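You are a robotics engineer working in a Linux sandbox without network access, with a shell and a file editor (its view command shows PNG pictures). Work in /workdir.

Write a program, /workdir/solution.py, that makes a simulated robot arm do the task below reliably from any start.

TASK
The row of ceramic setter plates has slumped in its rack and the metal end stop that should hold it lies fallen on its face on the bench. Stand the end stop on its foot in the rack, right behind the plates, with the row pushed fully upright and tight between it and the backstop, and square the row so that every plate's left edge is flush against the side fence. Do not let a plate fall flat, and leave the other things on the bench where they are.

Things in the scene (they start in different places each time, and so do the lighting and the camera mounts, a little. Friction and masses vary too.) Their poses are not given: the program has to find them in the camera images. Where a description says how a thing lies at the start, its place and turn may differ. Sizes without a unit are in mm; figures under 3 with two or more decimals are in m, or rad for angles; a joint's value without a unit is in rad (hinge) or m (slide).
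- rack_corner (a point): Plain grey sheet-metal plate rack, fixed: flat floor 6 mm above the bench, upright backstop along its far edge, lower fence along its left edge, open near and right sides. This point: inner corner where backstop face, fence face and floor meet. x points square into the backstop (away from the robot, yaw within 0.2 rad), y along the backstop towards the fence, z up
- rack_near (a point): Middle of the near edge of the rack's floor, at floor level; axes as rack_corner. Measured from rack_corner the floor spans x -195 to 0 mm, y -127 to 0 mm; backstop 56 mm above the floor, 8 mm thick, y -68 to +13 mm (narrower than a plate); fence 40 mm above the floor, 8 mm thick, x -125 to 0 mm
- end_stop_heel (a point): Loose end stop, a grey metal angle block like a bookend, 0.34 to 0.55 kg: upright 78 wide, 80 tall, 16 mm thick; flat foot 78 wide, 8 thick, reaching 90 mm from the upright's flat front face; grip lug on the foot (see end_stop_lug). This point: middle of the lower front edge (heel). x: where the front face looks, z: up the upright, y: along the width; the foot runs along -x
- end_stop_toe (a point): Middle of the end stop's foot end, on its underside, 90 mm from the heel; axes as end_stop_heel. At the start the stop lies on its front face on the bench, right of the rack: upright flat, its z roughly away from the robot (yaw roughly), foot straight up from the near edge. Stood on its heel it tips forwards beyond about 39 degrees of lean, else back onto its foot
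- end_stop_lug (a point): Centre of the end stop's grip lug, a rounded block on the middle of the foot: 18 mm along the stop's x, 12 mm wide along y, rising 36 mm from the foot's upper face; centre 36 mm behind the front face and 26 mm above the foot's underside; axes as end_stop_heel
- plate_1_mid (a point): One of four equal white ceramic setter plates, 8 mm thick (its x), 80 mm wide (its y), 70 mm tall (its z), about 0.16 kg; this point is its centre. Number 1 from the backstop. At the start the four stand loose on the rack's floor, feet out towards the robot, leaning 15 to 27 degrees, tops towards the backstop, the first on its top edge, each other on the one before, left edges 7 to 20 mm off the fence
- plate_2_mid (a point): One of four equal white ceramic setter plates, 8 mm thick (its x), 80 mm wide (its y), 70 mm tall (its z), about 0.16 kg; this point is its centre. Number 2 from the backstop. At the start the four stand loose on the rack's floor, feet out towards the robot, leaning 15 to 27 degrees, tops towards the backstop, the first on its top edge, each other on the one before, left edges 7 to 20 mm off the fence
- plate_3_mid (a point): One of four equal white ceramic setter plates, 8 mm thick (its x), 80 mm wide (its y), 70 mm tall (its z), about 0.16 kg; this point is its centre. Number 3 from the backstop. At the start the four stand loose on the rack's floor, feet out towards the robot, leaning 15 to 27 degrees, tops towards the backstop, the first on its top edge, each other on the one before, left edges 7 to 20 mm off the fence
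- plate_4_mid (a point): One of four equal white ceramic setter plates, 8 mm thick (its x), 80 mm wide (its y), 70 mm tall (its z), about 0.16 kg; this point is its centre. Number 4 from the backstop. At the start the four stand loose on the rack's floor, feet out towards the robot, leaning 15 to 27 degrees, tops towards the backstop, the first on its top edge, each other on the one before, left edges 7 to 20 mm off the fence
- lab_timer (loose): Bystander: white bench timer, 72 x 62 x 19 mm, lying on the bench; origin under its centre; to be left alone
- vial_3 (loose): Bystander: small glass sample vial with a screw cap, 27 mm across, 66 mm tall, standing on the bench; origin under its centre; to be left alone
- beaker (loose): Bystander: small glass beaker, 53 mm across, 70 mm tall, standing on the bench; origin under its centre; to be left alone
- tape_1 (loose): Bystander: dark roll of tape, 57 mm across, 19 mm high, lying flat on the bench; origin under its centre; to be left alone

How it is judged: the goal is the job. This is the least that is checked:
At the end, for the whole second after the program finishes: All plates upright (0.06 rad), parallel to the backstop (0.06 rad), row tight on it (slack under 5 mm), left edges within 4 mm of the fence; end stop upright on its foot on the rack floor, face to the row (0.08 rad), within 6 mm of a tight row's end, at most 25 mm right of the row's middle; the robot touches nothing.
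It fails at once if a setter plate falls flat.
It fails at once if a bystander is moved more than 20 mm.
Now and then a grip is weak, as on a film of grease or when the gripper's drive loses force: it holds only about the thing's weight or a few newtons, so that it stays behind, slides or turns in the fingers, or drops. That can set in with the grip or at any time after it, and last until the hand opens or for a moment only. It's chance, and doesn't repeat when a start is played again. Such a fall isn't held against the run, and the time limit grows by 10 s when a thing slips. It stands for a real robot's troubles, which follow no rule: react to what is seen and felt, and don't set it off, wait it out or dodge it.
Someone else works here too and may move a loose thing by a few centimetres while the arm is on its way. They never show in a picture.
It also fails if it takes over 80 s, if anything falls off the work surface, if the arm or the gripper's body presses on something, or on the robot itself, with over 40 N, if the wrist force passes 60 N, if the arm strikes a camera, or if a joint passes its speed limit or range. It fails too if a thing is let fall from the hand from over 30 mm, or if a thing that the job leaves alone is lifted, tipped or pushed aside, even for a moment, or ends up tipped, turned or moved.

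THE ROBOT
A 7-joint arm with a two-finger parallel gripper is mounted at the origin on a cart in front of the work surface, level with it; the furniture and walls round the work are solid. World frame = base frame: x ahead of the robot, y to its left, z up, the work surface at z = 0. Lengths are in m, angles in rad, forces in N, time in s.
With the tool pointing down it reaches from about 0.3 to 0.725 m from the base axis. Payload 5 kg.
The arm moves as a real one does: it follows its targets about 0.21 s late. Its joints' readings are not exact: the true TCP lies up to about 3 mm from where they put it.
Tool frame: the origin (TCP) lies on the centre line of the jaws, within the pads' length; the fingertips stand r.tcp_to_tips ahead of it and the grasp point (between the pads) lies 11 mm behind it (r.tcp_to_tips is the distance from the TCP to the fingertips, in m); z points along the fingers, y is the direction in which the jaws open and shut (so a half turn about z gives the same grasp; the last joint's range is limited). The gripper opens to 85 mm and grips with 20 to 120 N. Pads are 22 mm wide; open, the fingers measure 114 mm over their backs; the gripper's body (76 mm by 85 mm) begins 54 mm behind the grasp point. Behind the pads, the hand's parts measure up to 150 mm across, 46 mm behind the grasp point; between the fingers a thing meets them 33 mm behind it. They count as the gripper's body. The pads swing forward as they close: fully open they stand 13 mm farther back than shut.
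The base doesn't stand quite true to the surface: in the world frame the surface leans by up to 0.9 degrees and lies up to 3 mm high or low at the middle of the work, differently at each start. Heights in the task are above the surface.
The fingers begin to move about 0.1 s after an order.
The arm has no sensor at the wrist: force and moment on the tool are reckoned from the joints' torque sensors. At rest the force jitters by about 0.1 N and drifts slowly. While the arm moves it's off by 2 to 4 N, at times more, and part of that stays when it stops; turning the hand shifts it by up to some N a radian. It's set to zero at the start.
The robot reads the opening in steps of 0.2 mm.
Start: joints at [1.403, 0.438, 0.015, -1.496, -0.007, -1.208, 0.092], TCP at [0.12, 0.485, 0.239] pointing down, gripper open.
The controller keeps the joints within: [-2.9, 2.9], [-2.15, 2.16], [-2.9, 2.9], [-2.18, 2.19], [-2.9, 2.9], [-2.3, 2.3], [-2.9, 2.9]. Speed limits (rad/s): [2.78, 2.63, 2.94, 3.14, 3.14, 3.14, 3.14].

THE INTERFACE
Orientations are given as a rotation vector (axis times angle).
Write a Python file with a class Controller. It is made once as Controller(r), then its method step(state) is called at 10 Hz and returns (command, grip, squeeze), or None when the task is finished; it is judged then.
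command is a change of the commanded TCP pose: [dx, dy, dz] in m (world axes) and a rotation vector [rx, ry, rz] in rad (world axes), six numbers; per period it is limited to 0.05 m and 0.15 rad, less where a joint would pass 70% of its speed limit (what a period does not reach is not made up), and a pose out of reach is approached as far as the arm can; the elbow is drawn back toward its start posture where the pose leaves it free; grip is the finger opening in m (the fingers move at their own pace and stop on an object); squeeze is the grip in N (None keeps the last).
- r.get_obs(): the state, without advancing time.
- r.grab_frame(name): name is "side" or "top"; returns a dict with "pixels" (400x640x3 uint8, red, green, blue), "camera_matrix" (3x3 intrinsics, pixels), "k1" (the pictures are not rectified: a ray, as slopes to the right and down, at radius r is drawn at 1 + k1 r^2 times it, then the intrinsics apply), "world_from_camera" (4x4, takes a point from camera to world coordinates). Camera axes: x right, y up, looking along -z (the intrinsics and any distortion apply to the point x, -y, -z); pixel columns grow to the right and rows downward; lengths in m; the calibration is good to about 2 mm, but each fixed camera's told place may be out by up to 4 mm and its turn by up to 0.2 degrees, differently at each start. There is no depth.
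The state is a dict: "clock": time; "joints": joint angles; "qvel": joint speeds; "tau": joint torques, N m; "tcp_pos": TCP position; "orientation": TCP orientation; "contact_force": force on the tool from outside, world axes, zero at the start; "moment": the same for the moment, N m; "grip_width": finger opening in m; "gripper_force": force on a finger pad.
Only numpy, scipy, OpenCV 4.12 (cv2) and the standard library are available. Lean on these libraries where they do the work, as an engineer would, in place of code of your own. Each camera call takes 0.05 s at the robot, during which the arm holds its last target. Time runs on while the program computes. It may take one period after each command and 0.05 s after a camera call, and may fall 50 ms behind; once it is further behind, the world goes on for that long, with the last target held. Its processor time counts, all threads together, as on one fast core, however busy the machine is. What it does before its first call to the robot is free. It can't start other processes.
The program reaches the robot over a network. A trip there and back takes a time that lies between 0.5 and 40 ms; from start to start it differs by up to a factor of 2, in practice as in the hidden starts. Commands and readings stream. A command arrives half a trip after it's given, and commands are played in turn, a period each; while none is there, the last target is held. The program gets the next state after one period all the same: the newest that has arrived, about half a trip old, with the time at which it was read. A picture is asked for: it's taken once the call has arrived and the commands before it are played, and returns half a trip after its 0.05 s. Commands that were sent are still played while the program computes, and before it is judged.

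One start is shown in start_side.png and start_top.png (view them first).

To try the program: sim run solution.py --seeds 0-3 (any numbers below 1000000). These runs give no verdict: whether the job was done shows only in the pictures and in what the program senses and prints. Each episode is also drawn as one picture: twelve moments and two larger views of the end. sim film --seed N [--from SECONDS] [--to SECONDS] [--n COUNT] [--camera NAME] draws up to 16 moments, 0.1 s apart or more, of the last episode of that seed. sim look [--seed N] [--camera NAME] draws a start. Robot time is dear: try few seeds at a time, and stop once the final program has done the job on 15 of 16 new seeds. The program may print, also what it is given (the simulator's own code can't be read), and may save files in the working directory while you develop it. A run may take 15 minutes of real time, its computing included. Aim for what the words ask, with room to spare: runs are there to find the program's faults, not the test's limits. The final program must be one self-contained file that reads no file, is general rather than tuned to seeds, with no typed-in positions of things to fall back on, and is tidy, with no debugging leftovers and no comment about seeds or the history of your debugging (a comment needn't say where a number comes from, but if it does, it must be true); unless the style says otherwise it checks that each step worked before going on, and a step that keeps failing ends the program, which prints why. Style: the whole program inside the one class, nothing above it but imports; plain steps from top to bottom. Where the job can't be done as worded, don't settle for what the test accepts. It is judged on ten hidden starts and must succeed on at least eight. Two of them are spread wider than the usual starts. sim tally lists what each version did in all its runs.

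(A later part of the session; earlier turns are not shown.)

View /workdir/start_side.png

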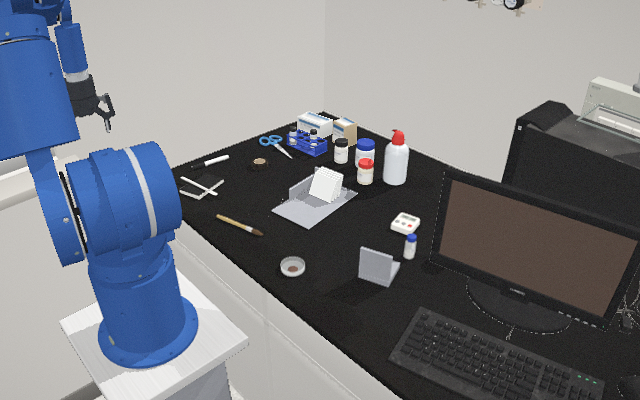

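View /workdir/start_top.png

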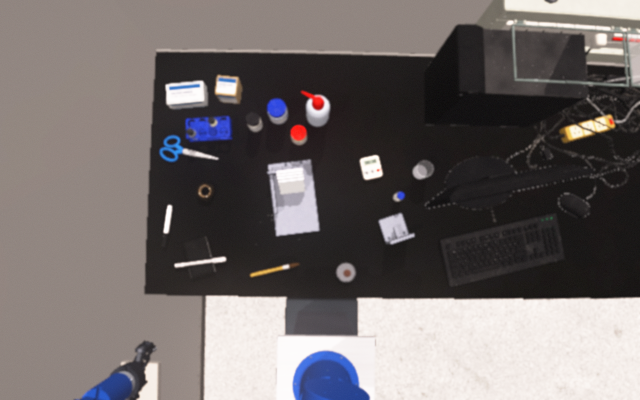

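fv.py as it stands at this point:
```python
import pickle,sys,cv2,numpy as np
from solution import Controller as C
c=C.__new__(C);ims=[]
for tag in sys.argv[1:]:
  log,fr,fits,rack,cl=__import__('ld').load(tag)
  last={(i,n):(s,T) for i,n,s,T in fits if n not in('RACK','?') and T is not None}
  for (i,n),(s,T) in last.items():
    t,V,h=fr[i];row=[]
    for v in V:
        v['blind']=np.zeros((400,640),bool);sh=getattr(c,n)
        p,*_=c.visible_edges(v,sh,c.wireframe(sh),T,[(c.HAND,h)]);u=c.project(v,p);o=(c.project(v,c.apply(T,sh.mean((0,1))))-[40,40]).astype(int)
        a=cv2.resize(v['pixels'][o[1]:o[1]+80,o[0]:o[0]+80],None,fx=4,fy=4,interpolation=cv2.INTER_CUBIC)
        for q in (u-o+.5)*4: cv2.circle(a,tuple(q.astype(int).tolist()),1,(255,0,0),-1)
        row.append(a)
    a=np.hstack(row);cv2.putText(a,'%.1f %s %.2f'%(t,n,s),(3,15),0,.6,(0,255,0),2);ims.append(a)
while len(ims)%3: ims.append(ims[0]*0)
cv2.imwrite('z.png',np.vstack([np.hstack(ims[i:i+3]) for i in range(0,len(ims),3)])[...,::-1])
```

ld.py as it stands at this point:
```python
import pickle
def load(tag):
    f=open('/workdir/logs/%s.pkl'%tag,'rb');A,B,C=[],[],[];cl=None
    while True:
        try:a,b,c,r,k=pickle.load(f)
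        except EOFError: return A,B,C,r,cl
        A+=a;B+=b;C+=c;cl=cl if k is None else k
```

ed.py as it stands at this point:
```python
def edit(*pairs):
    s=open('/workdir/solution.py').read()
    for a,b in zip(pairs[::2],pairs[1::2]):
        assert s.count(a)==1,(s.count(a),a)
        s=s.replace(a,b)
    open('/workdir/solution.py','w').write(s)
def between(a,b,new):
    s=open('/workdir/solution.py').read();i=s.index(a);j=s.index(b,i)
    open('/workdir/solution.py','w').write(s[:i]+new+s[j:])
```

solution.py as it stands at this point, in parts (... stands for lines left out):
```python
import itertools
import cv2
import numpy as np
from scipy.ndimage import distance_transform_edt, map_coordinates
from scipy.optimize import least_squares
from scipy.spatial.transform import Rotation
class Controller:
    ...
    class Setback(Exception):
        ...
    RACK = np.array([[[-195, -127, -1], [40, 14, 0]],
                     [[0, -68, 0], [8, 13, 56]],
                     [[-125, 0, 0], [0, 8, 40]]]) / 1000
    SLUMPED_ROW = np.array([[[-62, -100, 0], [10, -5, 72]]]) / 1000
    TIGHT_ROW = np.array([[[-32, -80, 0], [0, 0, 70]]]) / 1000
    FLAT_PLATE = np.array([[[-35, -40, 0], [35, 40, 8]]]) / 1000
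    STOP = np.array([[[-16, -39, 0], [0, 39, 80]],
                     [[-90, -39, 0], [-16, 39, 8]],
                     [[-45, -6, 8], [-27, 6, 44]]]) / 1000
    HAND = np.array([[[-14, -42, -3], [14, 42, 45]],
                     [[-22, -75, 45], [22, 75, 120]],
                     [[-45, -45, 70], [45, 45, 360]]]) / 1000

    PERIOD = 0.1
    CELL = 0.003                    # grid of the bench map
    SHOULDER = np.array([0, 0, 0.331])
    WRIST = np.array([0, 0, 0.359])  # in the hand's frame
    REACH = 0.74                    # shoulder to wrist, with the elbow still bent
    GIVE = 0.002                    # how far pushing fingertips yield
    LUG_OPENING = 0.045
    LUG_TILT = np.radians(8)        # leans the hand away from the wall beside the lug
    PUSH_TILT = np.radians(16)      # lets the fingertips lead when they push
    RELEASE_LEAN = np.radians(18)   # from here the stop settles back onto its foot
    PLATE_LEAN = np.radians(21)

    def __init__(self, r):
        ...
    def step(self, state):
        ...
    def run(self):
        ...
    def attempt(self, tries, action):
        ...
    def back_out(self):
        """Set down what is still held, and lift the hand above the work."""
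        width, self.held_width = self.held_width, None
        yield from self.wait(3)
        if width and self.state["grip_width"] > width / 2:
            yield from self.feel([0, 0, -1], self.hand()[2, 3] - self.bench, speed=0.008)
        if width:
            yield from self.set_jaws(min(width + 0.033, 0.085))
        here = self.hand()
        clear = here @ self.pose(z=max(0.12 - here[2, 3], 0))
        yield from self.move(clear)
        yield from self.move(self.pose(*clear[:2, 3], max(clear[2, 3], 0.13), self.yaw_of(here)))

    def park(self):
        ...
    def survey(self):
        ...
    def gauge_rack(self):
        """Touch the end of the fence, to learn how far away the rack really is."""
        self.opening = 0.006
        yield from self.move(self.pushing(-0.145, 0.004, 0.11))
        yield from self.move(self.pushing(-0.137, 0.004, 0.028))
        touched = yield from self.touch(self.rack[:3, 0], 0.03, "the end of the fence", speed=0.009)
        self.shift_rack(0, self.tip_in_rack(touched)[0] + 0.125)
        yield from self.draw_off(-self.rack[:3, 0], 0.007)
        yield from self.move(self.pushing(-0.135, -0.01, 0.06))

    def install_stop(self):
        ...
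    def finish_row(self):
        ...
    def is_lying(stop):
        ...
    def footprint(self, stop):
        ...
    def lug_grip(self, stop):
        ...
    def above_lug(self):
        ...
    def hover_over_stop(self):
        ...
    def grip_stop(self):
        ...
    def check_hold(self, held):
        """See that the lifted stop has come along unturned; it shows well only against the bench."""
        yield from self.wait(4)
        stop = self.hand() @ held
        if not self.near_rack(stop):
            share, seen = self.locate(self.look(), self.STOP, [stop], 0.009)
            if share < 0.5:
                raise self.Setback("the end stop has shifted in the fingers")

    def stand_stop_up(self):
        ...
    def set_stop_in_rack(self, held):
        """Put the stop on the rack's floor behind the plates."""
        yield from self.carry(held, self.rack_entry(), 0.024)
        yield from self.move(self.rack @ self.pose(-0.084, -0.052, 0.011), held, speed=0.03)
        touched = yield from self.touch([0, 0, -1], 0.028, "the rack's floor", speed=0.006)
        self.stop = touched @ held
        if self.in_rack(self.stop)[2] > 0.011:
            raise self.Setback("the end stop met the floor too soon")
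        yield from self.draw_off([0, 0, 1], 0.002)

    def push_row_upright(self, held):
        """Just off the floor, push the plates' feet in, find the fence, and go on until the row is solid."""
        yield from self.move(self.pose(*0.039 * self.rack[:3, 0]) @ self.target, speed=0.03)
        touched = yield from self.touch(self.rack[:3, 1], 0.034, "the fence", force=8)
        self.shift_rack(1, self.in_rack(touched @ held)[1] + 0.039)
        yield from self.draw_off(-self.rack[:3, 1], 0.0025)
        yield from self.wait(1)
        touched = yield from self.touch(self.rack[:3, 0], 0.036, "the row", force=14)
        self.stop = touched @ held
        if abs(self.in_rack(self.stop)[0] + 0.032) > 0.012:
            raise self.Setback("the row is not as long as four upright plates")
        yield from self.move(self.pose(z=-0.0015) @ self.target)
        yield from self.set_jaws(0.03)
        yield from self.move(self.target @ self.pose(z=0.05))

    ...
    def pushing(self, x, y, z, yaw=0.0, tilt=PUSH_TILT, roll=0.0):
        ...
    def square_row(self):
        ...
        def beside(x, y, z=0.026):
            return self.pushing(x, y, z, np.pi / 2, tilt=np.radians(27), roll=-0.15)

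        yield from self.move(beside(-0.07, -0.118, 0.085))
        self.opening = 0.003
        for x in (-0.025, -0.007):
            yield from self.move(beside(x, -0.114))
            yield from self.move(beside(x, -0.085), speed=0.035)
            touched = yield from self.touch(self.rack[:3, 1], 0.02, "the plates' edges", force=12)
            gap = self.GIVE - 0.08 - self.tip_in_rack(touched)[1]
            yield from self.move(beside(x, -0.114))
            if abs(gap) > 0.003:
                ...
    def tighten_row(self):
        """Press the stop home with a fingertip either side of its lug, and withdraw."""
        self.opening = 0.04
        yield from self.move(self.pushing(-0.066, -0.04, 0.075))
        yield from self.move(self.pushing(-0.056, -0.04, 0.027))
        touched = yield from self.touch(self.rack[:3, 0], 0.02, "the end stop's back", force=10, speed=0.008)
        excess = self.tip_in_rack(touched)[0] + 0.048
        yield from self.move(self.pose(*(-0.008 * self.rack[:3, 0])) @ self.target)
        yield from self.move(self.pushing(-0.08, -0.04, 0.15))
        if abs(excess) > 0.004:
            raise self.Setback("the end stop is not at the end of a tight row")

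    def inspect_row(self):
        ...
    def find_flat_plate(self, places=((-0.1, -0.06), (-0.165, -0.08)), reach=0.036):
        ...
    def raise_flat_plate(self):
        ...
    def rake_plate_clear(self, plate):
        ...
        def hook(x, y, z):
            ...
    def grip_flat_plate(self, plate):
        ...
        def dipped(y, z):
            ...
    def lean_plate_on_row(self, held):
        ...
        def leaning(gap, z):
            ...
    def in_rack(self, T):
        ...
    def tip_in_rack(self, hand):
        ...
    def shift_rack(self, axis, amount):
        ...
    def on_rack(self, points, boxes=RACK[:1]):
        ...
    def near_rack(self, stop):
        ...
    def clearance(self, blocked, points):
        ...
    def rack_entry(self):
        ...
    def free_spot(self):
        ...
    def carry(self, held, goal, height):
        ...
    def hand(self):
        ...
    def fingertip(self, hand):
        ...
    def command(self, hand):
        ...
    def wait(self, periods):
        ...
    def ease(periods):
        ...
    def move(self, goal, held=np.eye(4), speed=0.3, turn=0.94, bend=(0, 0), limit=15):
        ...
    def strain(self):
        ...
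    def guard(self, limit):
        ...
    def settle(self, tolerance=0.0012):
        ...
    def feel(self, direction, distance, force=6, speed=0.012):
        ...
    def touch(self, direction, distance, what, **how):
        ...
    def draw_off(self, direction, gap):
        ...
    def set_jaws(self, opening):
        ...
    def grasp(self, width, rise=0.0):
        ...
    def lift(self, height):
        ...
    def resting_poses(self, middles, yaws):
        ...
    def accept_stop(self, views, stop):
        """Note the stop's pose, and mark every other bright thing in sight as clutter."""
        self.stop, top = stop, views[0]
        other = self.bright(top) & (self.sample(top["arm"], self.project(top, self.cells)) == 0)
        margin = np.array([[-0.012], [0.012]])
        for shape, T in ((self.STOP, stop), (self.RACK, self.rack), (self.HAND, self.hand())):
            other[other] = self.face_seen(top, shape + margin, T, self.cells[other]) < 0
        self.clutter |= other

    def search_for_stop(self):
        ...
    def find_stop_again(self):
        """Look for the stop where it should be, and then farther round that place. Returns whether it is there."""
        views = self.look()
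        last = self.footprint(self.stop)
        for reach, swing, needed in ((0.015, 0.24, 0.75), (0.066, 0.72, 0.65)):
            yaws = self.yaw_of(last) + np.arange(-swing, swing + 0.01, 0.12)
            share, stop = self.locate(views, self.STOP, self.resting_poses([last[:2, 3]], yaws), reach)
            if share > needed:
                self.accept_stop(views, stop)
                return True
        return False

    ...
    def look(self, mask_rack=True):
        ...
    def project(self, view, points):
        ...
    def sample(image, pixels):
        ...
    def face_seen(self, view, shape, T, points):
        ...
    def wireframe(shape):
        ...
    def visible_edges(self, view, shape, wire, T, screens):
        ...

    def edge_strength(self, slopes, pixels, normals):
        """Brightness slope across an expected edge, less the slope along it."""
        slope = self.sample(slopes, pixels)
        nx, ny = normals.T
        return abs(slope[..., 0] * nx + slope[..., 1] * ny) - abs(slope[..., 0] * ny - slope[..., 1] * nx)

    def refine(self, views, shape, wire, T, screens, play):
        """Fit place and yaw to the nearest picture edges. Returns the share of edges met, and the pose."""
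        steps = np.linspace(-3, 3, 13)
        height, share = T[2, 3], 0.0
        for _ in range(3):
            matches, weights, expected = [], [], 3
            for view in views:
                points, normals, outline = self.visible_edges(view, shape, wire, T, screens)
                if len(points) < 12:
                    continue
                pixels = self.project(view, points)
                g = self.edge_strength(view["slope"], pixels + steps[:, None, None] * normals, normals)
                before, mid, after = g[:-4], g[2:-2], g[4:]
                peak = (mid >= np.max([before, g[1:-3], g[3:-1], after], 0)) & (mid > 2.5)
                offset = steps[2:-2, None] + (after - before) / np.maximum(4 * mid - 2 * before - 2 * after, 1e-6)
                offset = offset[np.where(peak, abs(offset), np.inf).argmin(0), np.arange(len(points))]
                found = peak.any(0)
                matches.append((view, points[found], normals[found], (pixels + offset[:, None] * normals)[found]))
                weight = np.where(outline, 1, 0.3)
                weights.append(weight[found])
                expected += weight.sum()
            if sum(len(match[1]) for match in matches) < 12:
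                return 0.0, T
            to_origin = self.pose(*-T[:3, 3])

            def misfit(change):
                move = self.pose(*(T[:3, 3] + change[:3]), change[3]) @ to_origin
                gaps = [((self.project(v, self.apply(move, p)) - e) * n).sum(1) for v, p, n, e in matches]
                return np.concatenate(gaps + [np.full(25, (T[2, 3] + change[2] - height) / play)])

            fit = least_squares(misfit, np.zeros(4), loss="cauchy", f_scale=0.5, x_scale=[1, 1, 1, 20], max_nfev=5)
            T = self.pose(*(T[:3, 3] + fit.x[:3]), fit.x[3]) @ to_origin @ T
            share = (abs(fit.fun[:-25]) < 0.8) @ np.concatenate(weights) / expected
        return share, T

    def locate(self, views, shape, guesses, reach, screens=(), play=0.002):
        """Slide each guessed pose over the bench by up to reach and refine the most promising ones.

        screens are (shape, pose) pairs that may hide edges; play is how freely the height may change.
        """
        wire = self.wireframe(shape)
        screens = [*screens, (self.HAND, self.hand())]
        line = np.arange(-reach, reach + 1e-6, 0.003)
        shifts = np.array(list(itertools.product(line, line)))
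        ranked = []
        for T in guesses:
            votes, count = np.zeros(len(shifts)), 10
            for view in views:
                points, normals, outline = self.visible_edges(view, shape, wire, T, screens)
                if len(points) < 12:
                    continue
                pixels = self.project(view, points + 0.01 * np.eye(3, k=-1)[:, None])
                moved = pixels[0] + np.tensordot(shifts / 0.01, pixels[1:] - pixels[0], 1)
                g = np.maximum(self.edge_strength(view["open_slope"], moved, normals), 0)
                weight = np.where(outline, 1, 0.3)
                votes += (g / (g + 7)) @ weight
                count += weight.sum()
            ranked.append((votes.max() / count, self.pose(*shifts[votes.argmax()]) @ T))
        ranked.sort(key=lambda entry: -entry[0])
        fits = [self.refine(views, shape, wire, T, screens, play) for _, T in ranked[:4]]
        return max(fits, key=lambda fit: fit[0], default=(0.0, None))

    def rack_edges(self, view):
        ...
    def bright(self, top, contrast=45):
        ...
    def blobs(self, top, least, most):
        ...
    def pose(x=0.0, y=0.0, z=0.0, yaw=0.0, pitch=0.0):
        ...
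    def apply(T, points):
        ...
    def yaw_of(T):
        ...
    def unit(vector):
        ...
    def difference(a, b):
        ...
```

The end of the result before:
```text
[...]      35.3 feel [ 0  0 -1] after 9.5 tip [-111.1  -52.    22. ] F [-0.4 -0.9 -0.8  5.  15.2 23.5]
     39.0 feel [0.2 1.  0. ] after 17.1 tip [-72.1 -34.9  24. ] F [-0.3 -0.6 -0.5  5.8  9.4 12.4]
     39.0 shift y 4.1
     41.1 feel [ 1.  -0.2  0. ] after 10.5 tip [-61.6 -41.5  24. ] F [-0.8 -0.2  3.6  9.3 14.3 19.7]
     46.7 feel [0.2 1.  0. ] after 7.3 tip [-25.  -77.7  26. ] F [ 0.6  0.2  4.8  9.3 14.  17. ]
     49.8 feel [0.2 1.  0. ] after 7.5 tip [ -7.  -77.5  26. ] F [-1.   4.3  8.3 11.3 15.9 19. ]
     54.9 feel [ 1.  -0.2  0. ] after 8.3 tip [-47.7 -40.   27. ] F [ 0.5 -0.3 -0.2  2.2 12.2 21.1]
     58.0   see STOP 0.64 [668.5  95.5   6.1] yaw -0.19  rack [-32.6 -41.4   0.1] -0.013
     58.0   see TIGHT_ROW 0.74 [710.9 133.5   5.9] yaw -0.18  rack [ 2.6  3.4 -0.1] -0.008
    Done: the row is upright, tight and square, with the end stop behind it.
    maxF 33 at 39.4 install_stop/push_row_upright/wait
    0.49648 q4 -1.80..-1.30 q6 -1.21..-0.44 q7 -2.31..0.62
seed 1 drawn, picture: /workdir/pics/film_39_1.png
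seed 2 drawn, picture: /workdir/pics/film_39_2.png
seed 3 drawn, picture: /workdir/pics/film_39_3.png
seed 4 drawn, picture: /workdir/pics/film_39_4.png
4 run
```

```bash
cd /workdir; python3 fv.py 0.49648 0.46146
```

View /workdir/z.png

View /workdir/pics/film_39_2.png

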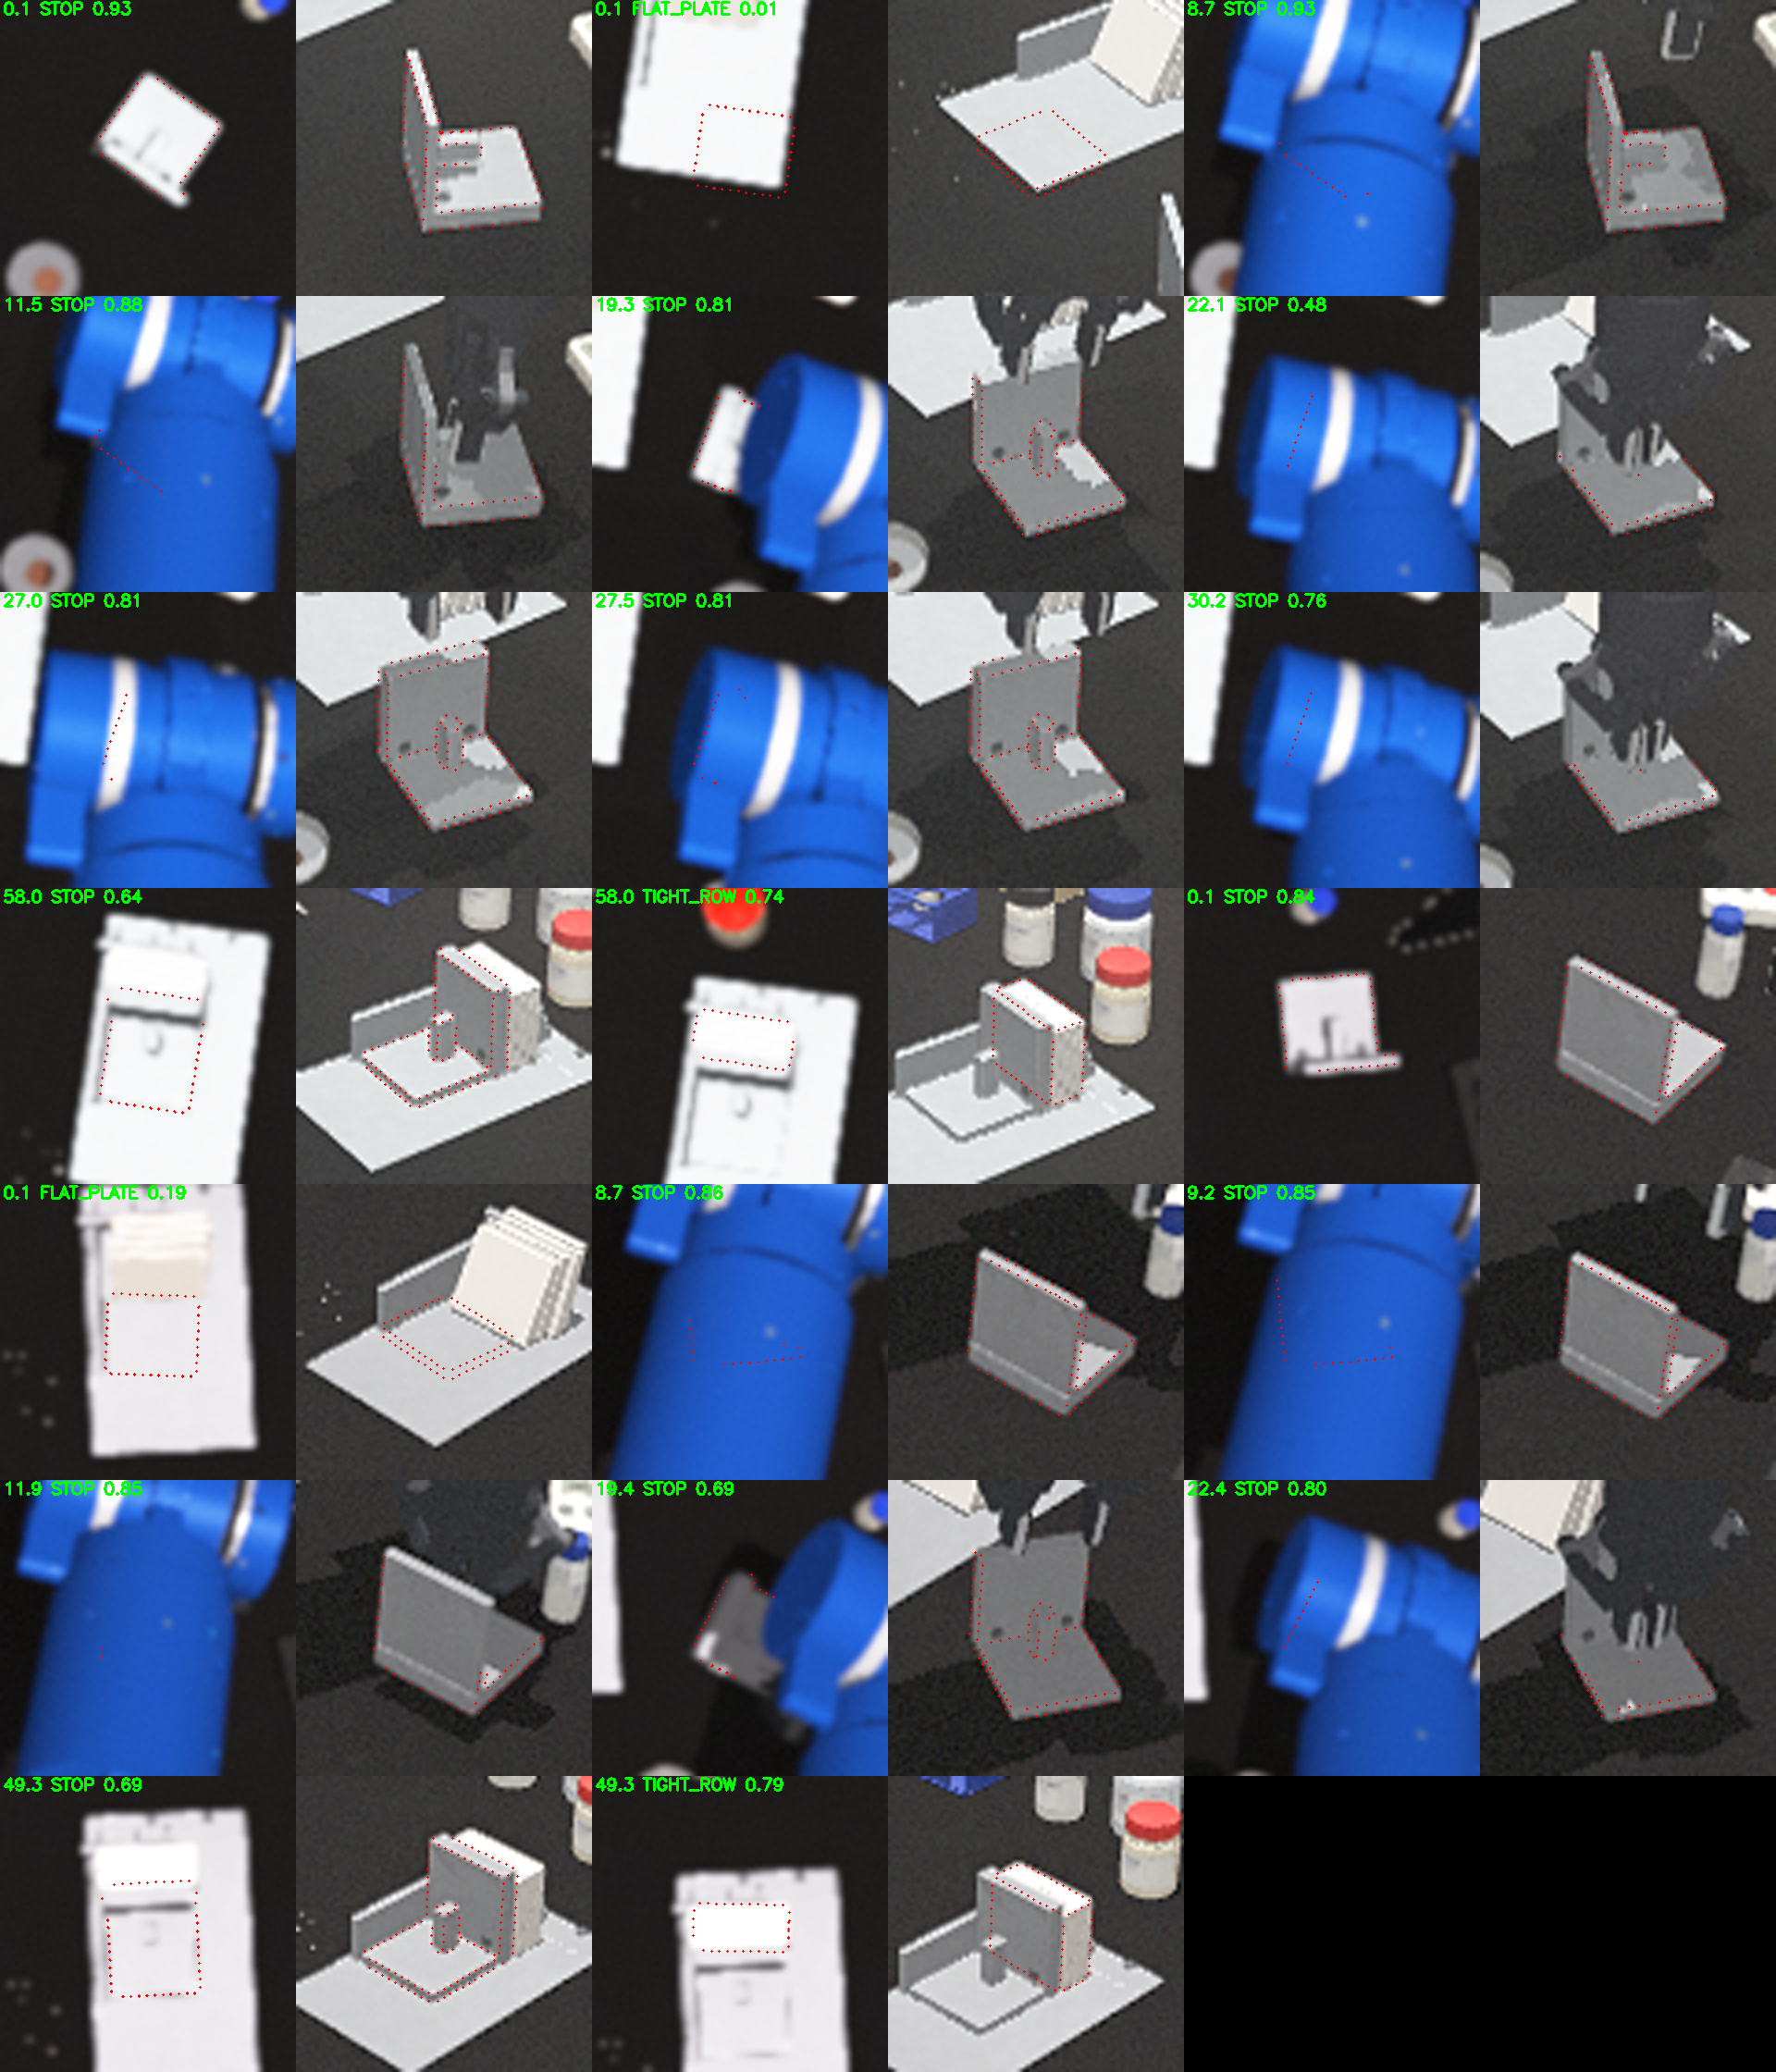

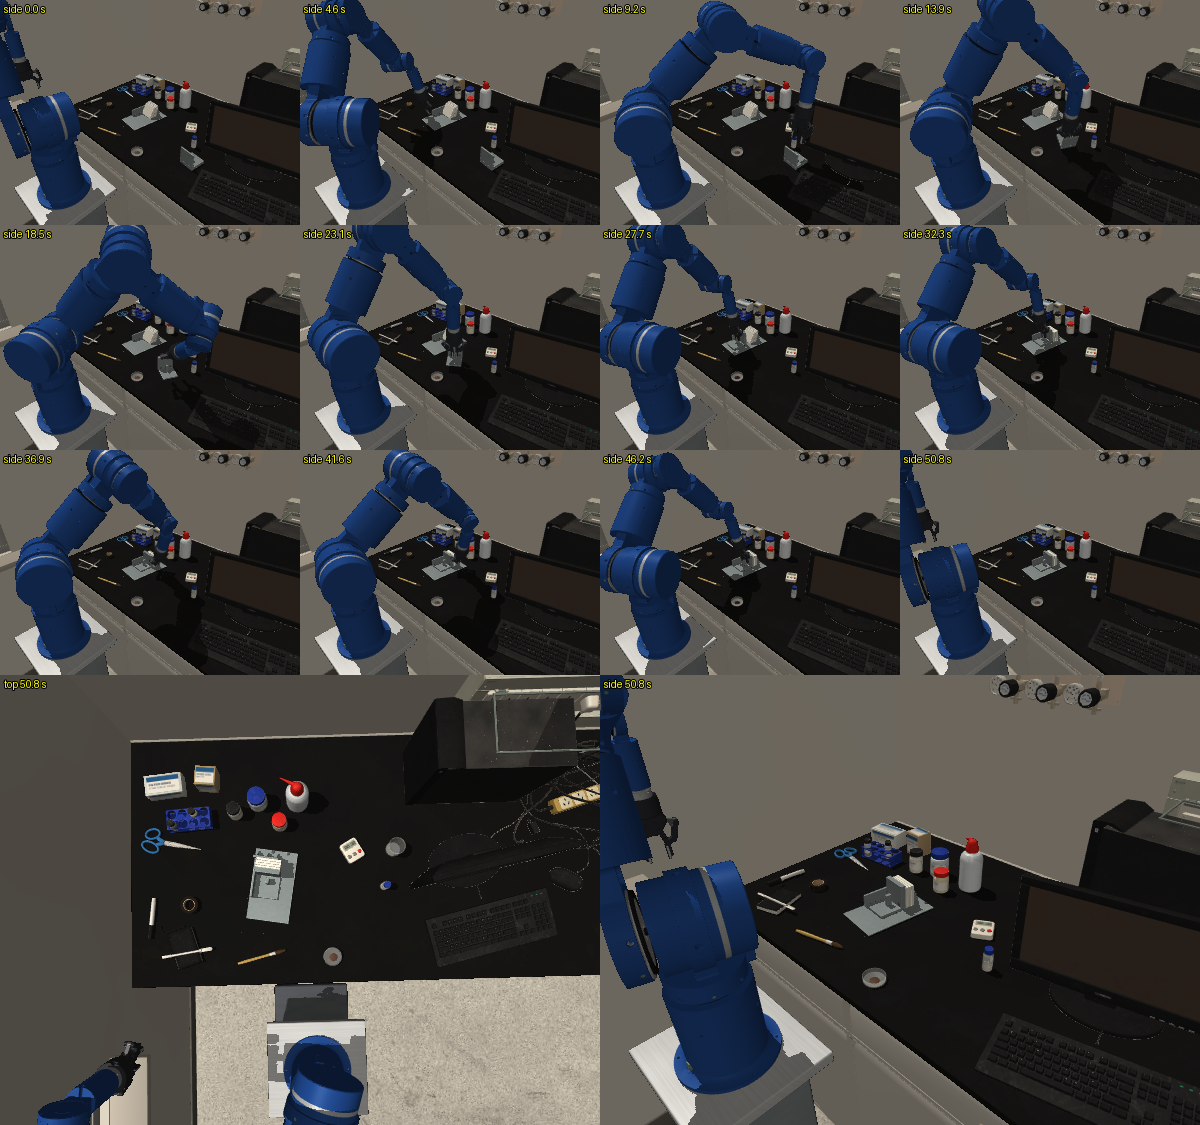

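```bash
cd /workdir; cat > rp.py <<'E'
import ld,sys,numpy as np,cv2
from solution import Controller as C
class Rb:
    tcp_to_tips=.008
    def get_obs(s): return s.o
    def grab_frame(s,n): v=s.V[n=='side'];return dict(v,world_from_camera=v['pose'])
def setup(tag):
    log,fr,fits,rack,cl=ld.load(tag);r=Rb();r.o=log[0][0];c=C(r);c.rack=rack;r.V=fr[-1][1]
    c.rack_mask={v['name']:c.rack_edges(v) for v in c.look()}
    return c,r,fr,fits,cl
if __name__=='__main__':
  M=[]
  for tag in sys.argv[1:]:
    c,r,fr,fits,cl=setup(tag);M.append(cl[::-1,::-1]*np.uint8(255))
    for i,n,s,T in fits:
        if n=='STOP' and 0<i<len(fr)-1:
            r.V=fr[i][1];c.hand=lambda:fr[i][2];V=c.look();w=c.wireframe(c.STOP);sc=[(c.HAND,fr[i][2])]
            print(tag,'%.1f %.2f'%(fr[i][0],s),[(len(c.visible_edges(v,c.STOP,w,T,sc)[0]),round(float(c.refine([v],c.STOP,w,T,sc,.002)[0]),2)) for v in V],'%.2f'%c.locate(V,c.STOP,[T],.009)[0])
  cv2.imwrite('z.png',np.hstack(M))
E
python3 rp.py 0.49648 0.49973 0.46146 0.46324
```

View /workdir/z.png

```text
0.49648 0.1 0.93 [(41, 0.91), (114, 0.91)] 0.94
0.49648 8.7 0.93 [(0, 0.0), (113, 0.91)] 0.91
0.49648 11.5 0.88 [(0, 0.0), (66, 0.88)] 0.88
0.49648 19.3 0.81 [(17, 0.8), (105, 0.8)] 0.79
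0.49648 22.1 0.48 [(0, 0.0), (48, 0.48)] 0.48
0.49648 27.0 0.81 [(0, 0.0), (118, 0.77)] 0.77
0.49648 27.5 0.81 [(0, 0.0), (115, 0.8)] 0.80
0.49648 30.2 0.76 [(0, 0.0), (47, 0.76)] 0.76
0.49973 0.1 0.92 [(41, 0.91), (85, 0.89)] 0.92
0.49973 8.2 0.88 [(9, 0.0), (85, 0.86)] 0.86
0.49973 10.9 0.88 [(0, 0.0), (44, 0.88)] 0.88
0.49973 18.1 0.81 [(17, 0.8), (103, 0.77)] 0.81
0.49973 20.9 0.58 [(0, 0.0), (51, 0.58)] 0.58
0.46146 0.1 0.84 [(43, 0.74), (89, 0.86)] 0.85
0.46146 8.7 0.86 [(0, 0.0), (93, 0.87)] 0.87
0.46146 9.2 0.85 [(0, 0.0), (93, 0.85)] 0.85
0.46146 11.9 0.85 [(0, 0.0), (49, 0.85)] 0.85
0.46146 19.4 0.70 [(22, 0.74), (106, 0.76)] 0.69
0.46146 19.4 0.69 [(22, 0.74), (106, 0.76)] 0.69
0.46146 22.4 0.80 [(0, 0.0), (46, 0.8)] 0.80
0.46324 0.1 0.95 [(63, 0.92), (93, 0.91)] 0.95
0.46324 8.5 0.91 [(0, 0.0), (93, 0.9)] 0.90
0.46324 8.9 0.91 [(0, 0.0), (93, 0.91)] 0.91
0.46324 11.6 0.88 [(0, 0.0), (52, 0.88)] 0.88
0.46324 19.0 0.74 [(25, 0.43), (107, 0.83)] 0.73
0.46324 19.0 0.74 [(25, 0.43), (107, 0.83)] 0.73
0.46324 22.2 0.89 [(0, 0.0), (50, 0.88)] 0.88
```

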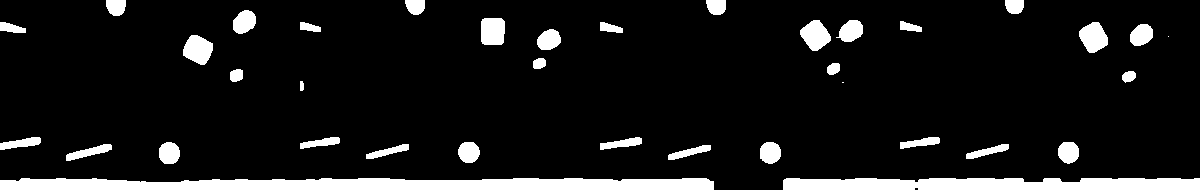

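```bash
cd /workdir; python3 - <<'E'
from ed import *
edit("screens, play):","screens, play, slack):","< 0.8) @","< slack) @","play=0.002):","play=0.002, slack=0.8):","screens, play) for","screens, play, slack) for",
"may hide edges; play is how freely the height may change.","may hide edges; play is how freely the height may\n        change; slack is how many pixels an edge may be off and still count as met.",
'''[stop], 0.009)
            if share < 0.5:''','''[stop], 0.009, slack=1.5)
            if share < 0.58 or np.linalg.norm(self.difference(self.footprint(stop), self.footprint(seen))[0]) > 0.012:''',
"    GIVE = 0.002                    # how far pushing fingertips yield\n","","self.GIVE - 0.08 - self","-0.08 - self","if abs(gap) > 0.003:","if not -0.006 < gap < 0.001:",
"        yield from self.move(self.pushing(-0.056, -0.04, 0.027))\n","        yield from self.move(self.pushing(-0.057, -0.04, 0.027))\n        yield from self.move(self.pushing(-0.053, -0.04, 0.027), speed=0.012)\n",
"force=10, speed=0.008","force=8, speed=0.004",'''"the rack's floor", speed=0.006''','''"the rack's floor", speed=0.005''',
'"the fence", force=8','"the fence", force=7, speed=0.01','fence", speed=0.009','fence", speed=0.008',
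'''- self.bench, speed=0.008)''','''- self.bench, speed=0.007)''',
"        self.clutter |= other\n","        self.clutter |= cv2.morphologyEx(other.astype(np.uint8), cv2.MORPH_OPEN, np.ones((5, 5))) > 0\n",
"(0.015, 0.24, 0.75), (0.066, 0.72, 0.65)","(0.015, 0.24, 0.72), (0.066, 0.72, 0.6)")
import rp,numpy as np
for tag in '0.49648 0.49973 0.46146 0.46324'.split():
    c,r,fr,fits,cl=rp.setup(tag)
    for i,n,s,T in fits:
        if n=='STOP' and T[2,3]>.02:
            r.V=fr[i][1];h=fr[i][2];c.hand=lambda:h;V=c.look();out=[]
            piv=h@c.pose(z=.012)
            for a in (0,10,20,45,85):
                X=piv@c.pose(pitch=-np.radians(a))@np.linalg.inv(piv)@T
                sh,S=c.locate(V,c.STOP,[X],.009,slack=1.5);out.append('%d: %.2f %2.0f'%(a,sh,1e3*np.linalg.norm((c.footprint(S)-c.footprint(X))[:3,3])))
            print(tag,c.is_lying(T),out)
E
```

```text
0.49648 True ['0: 0.90  0', '10: 0.71  7', '20: 0.38 10', '45: 0.18 16', '85: 0.32 10']
0.49648 False ['0: 0.90  0', '10: 0.91  4', '20: 0.88  3', '45: 0.82  6', '85: 0.00 11']
0.49648 False ['0: 0.87  0', '10: 0.83  2', '20: 0.90  1', '45: 0.81 11', '85: 0.00 13']
0.49973 True ['0: 0.91  0', '10: 0.89  1', '20: 0.79  5', '45: 0.44  9', '85: 0.83 13']
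0.49973 False ['0: 0.86  0', '10: 0.87  3', '20: 0.80  3', '45: 0.72 11', '85: 0.00 11']
0.46146 True ['0: 0.86  0', '10: 0.75  2', '20: 0.57  7', '45: 0.51 13', '85: 0.64  9']
0.46146 False ['0: 0.85  0', '10: 0.87  3', '20: 0.88  3', '45: 0.75 11', '85: 0.00 13']
0.46324 True ['0: 0.90  0', '10: 0.70  3', '20: 0.49  8', '45: 0.39 10', '85: 0.46 11']
0.46324 False ['0: 0.91  0', '10: 0.90  4', '20: 0.89  3', '45: 0.88  9', '85: 0.00  3']
```

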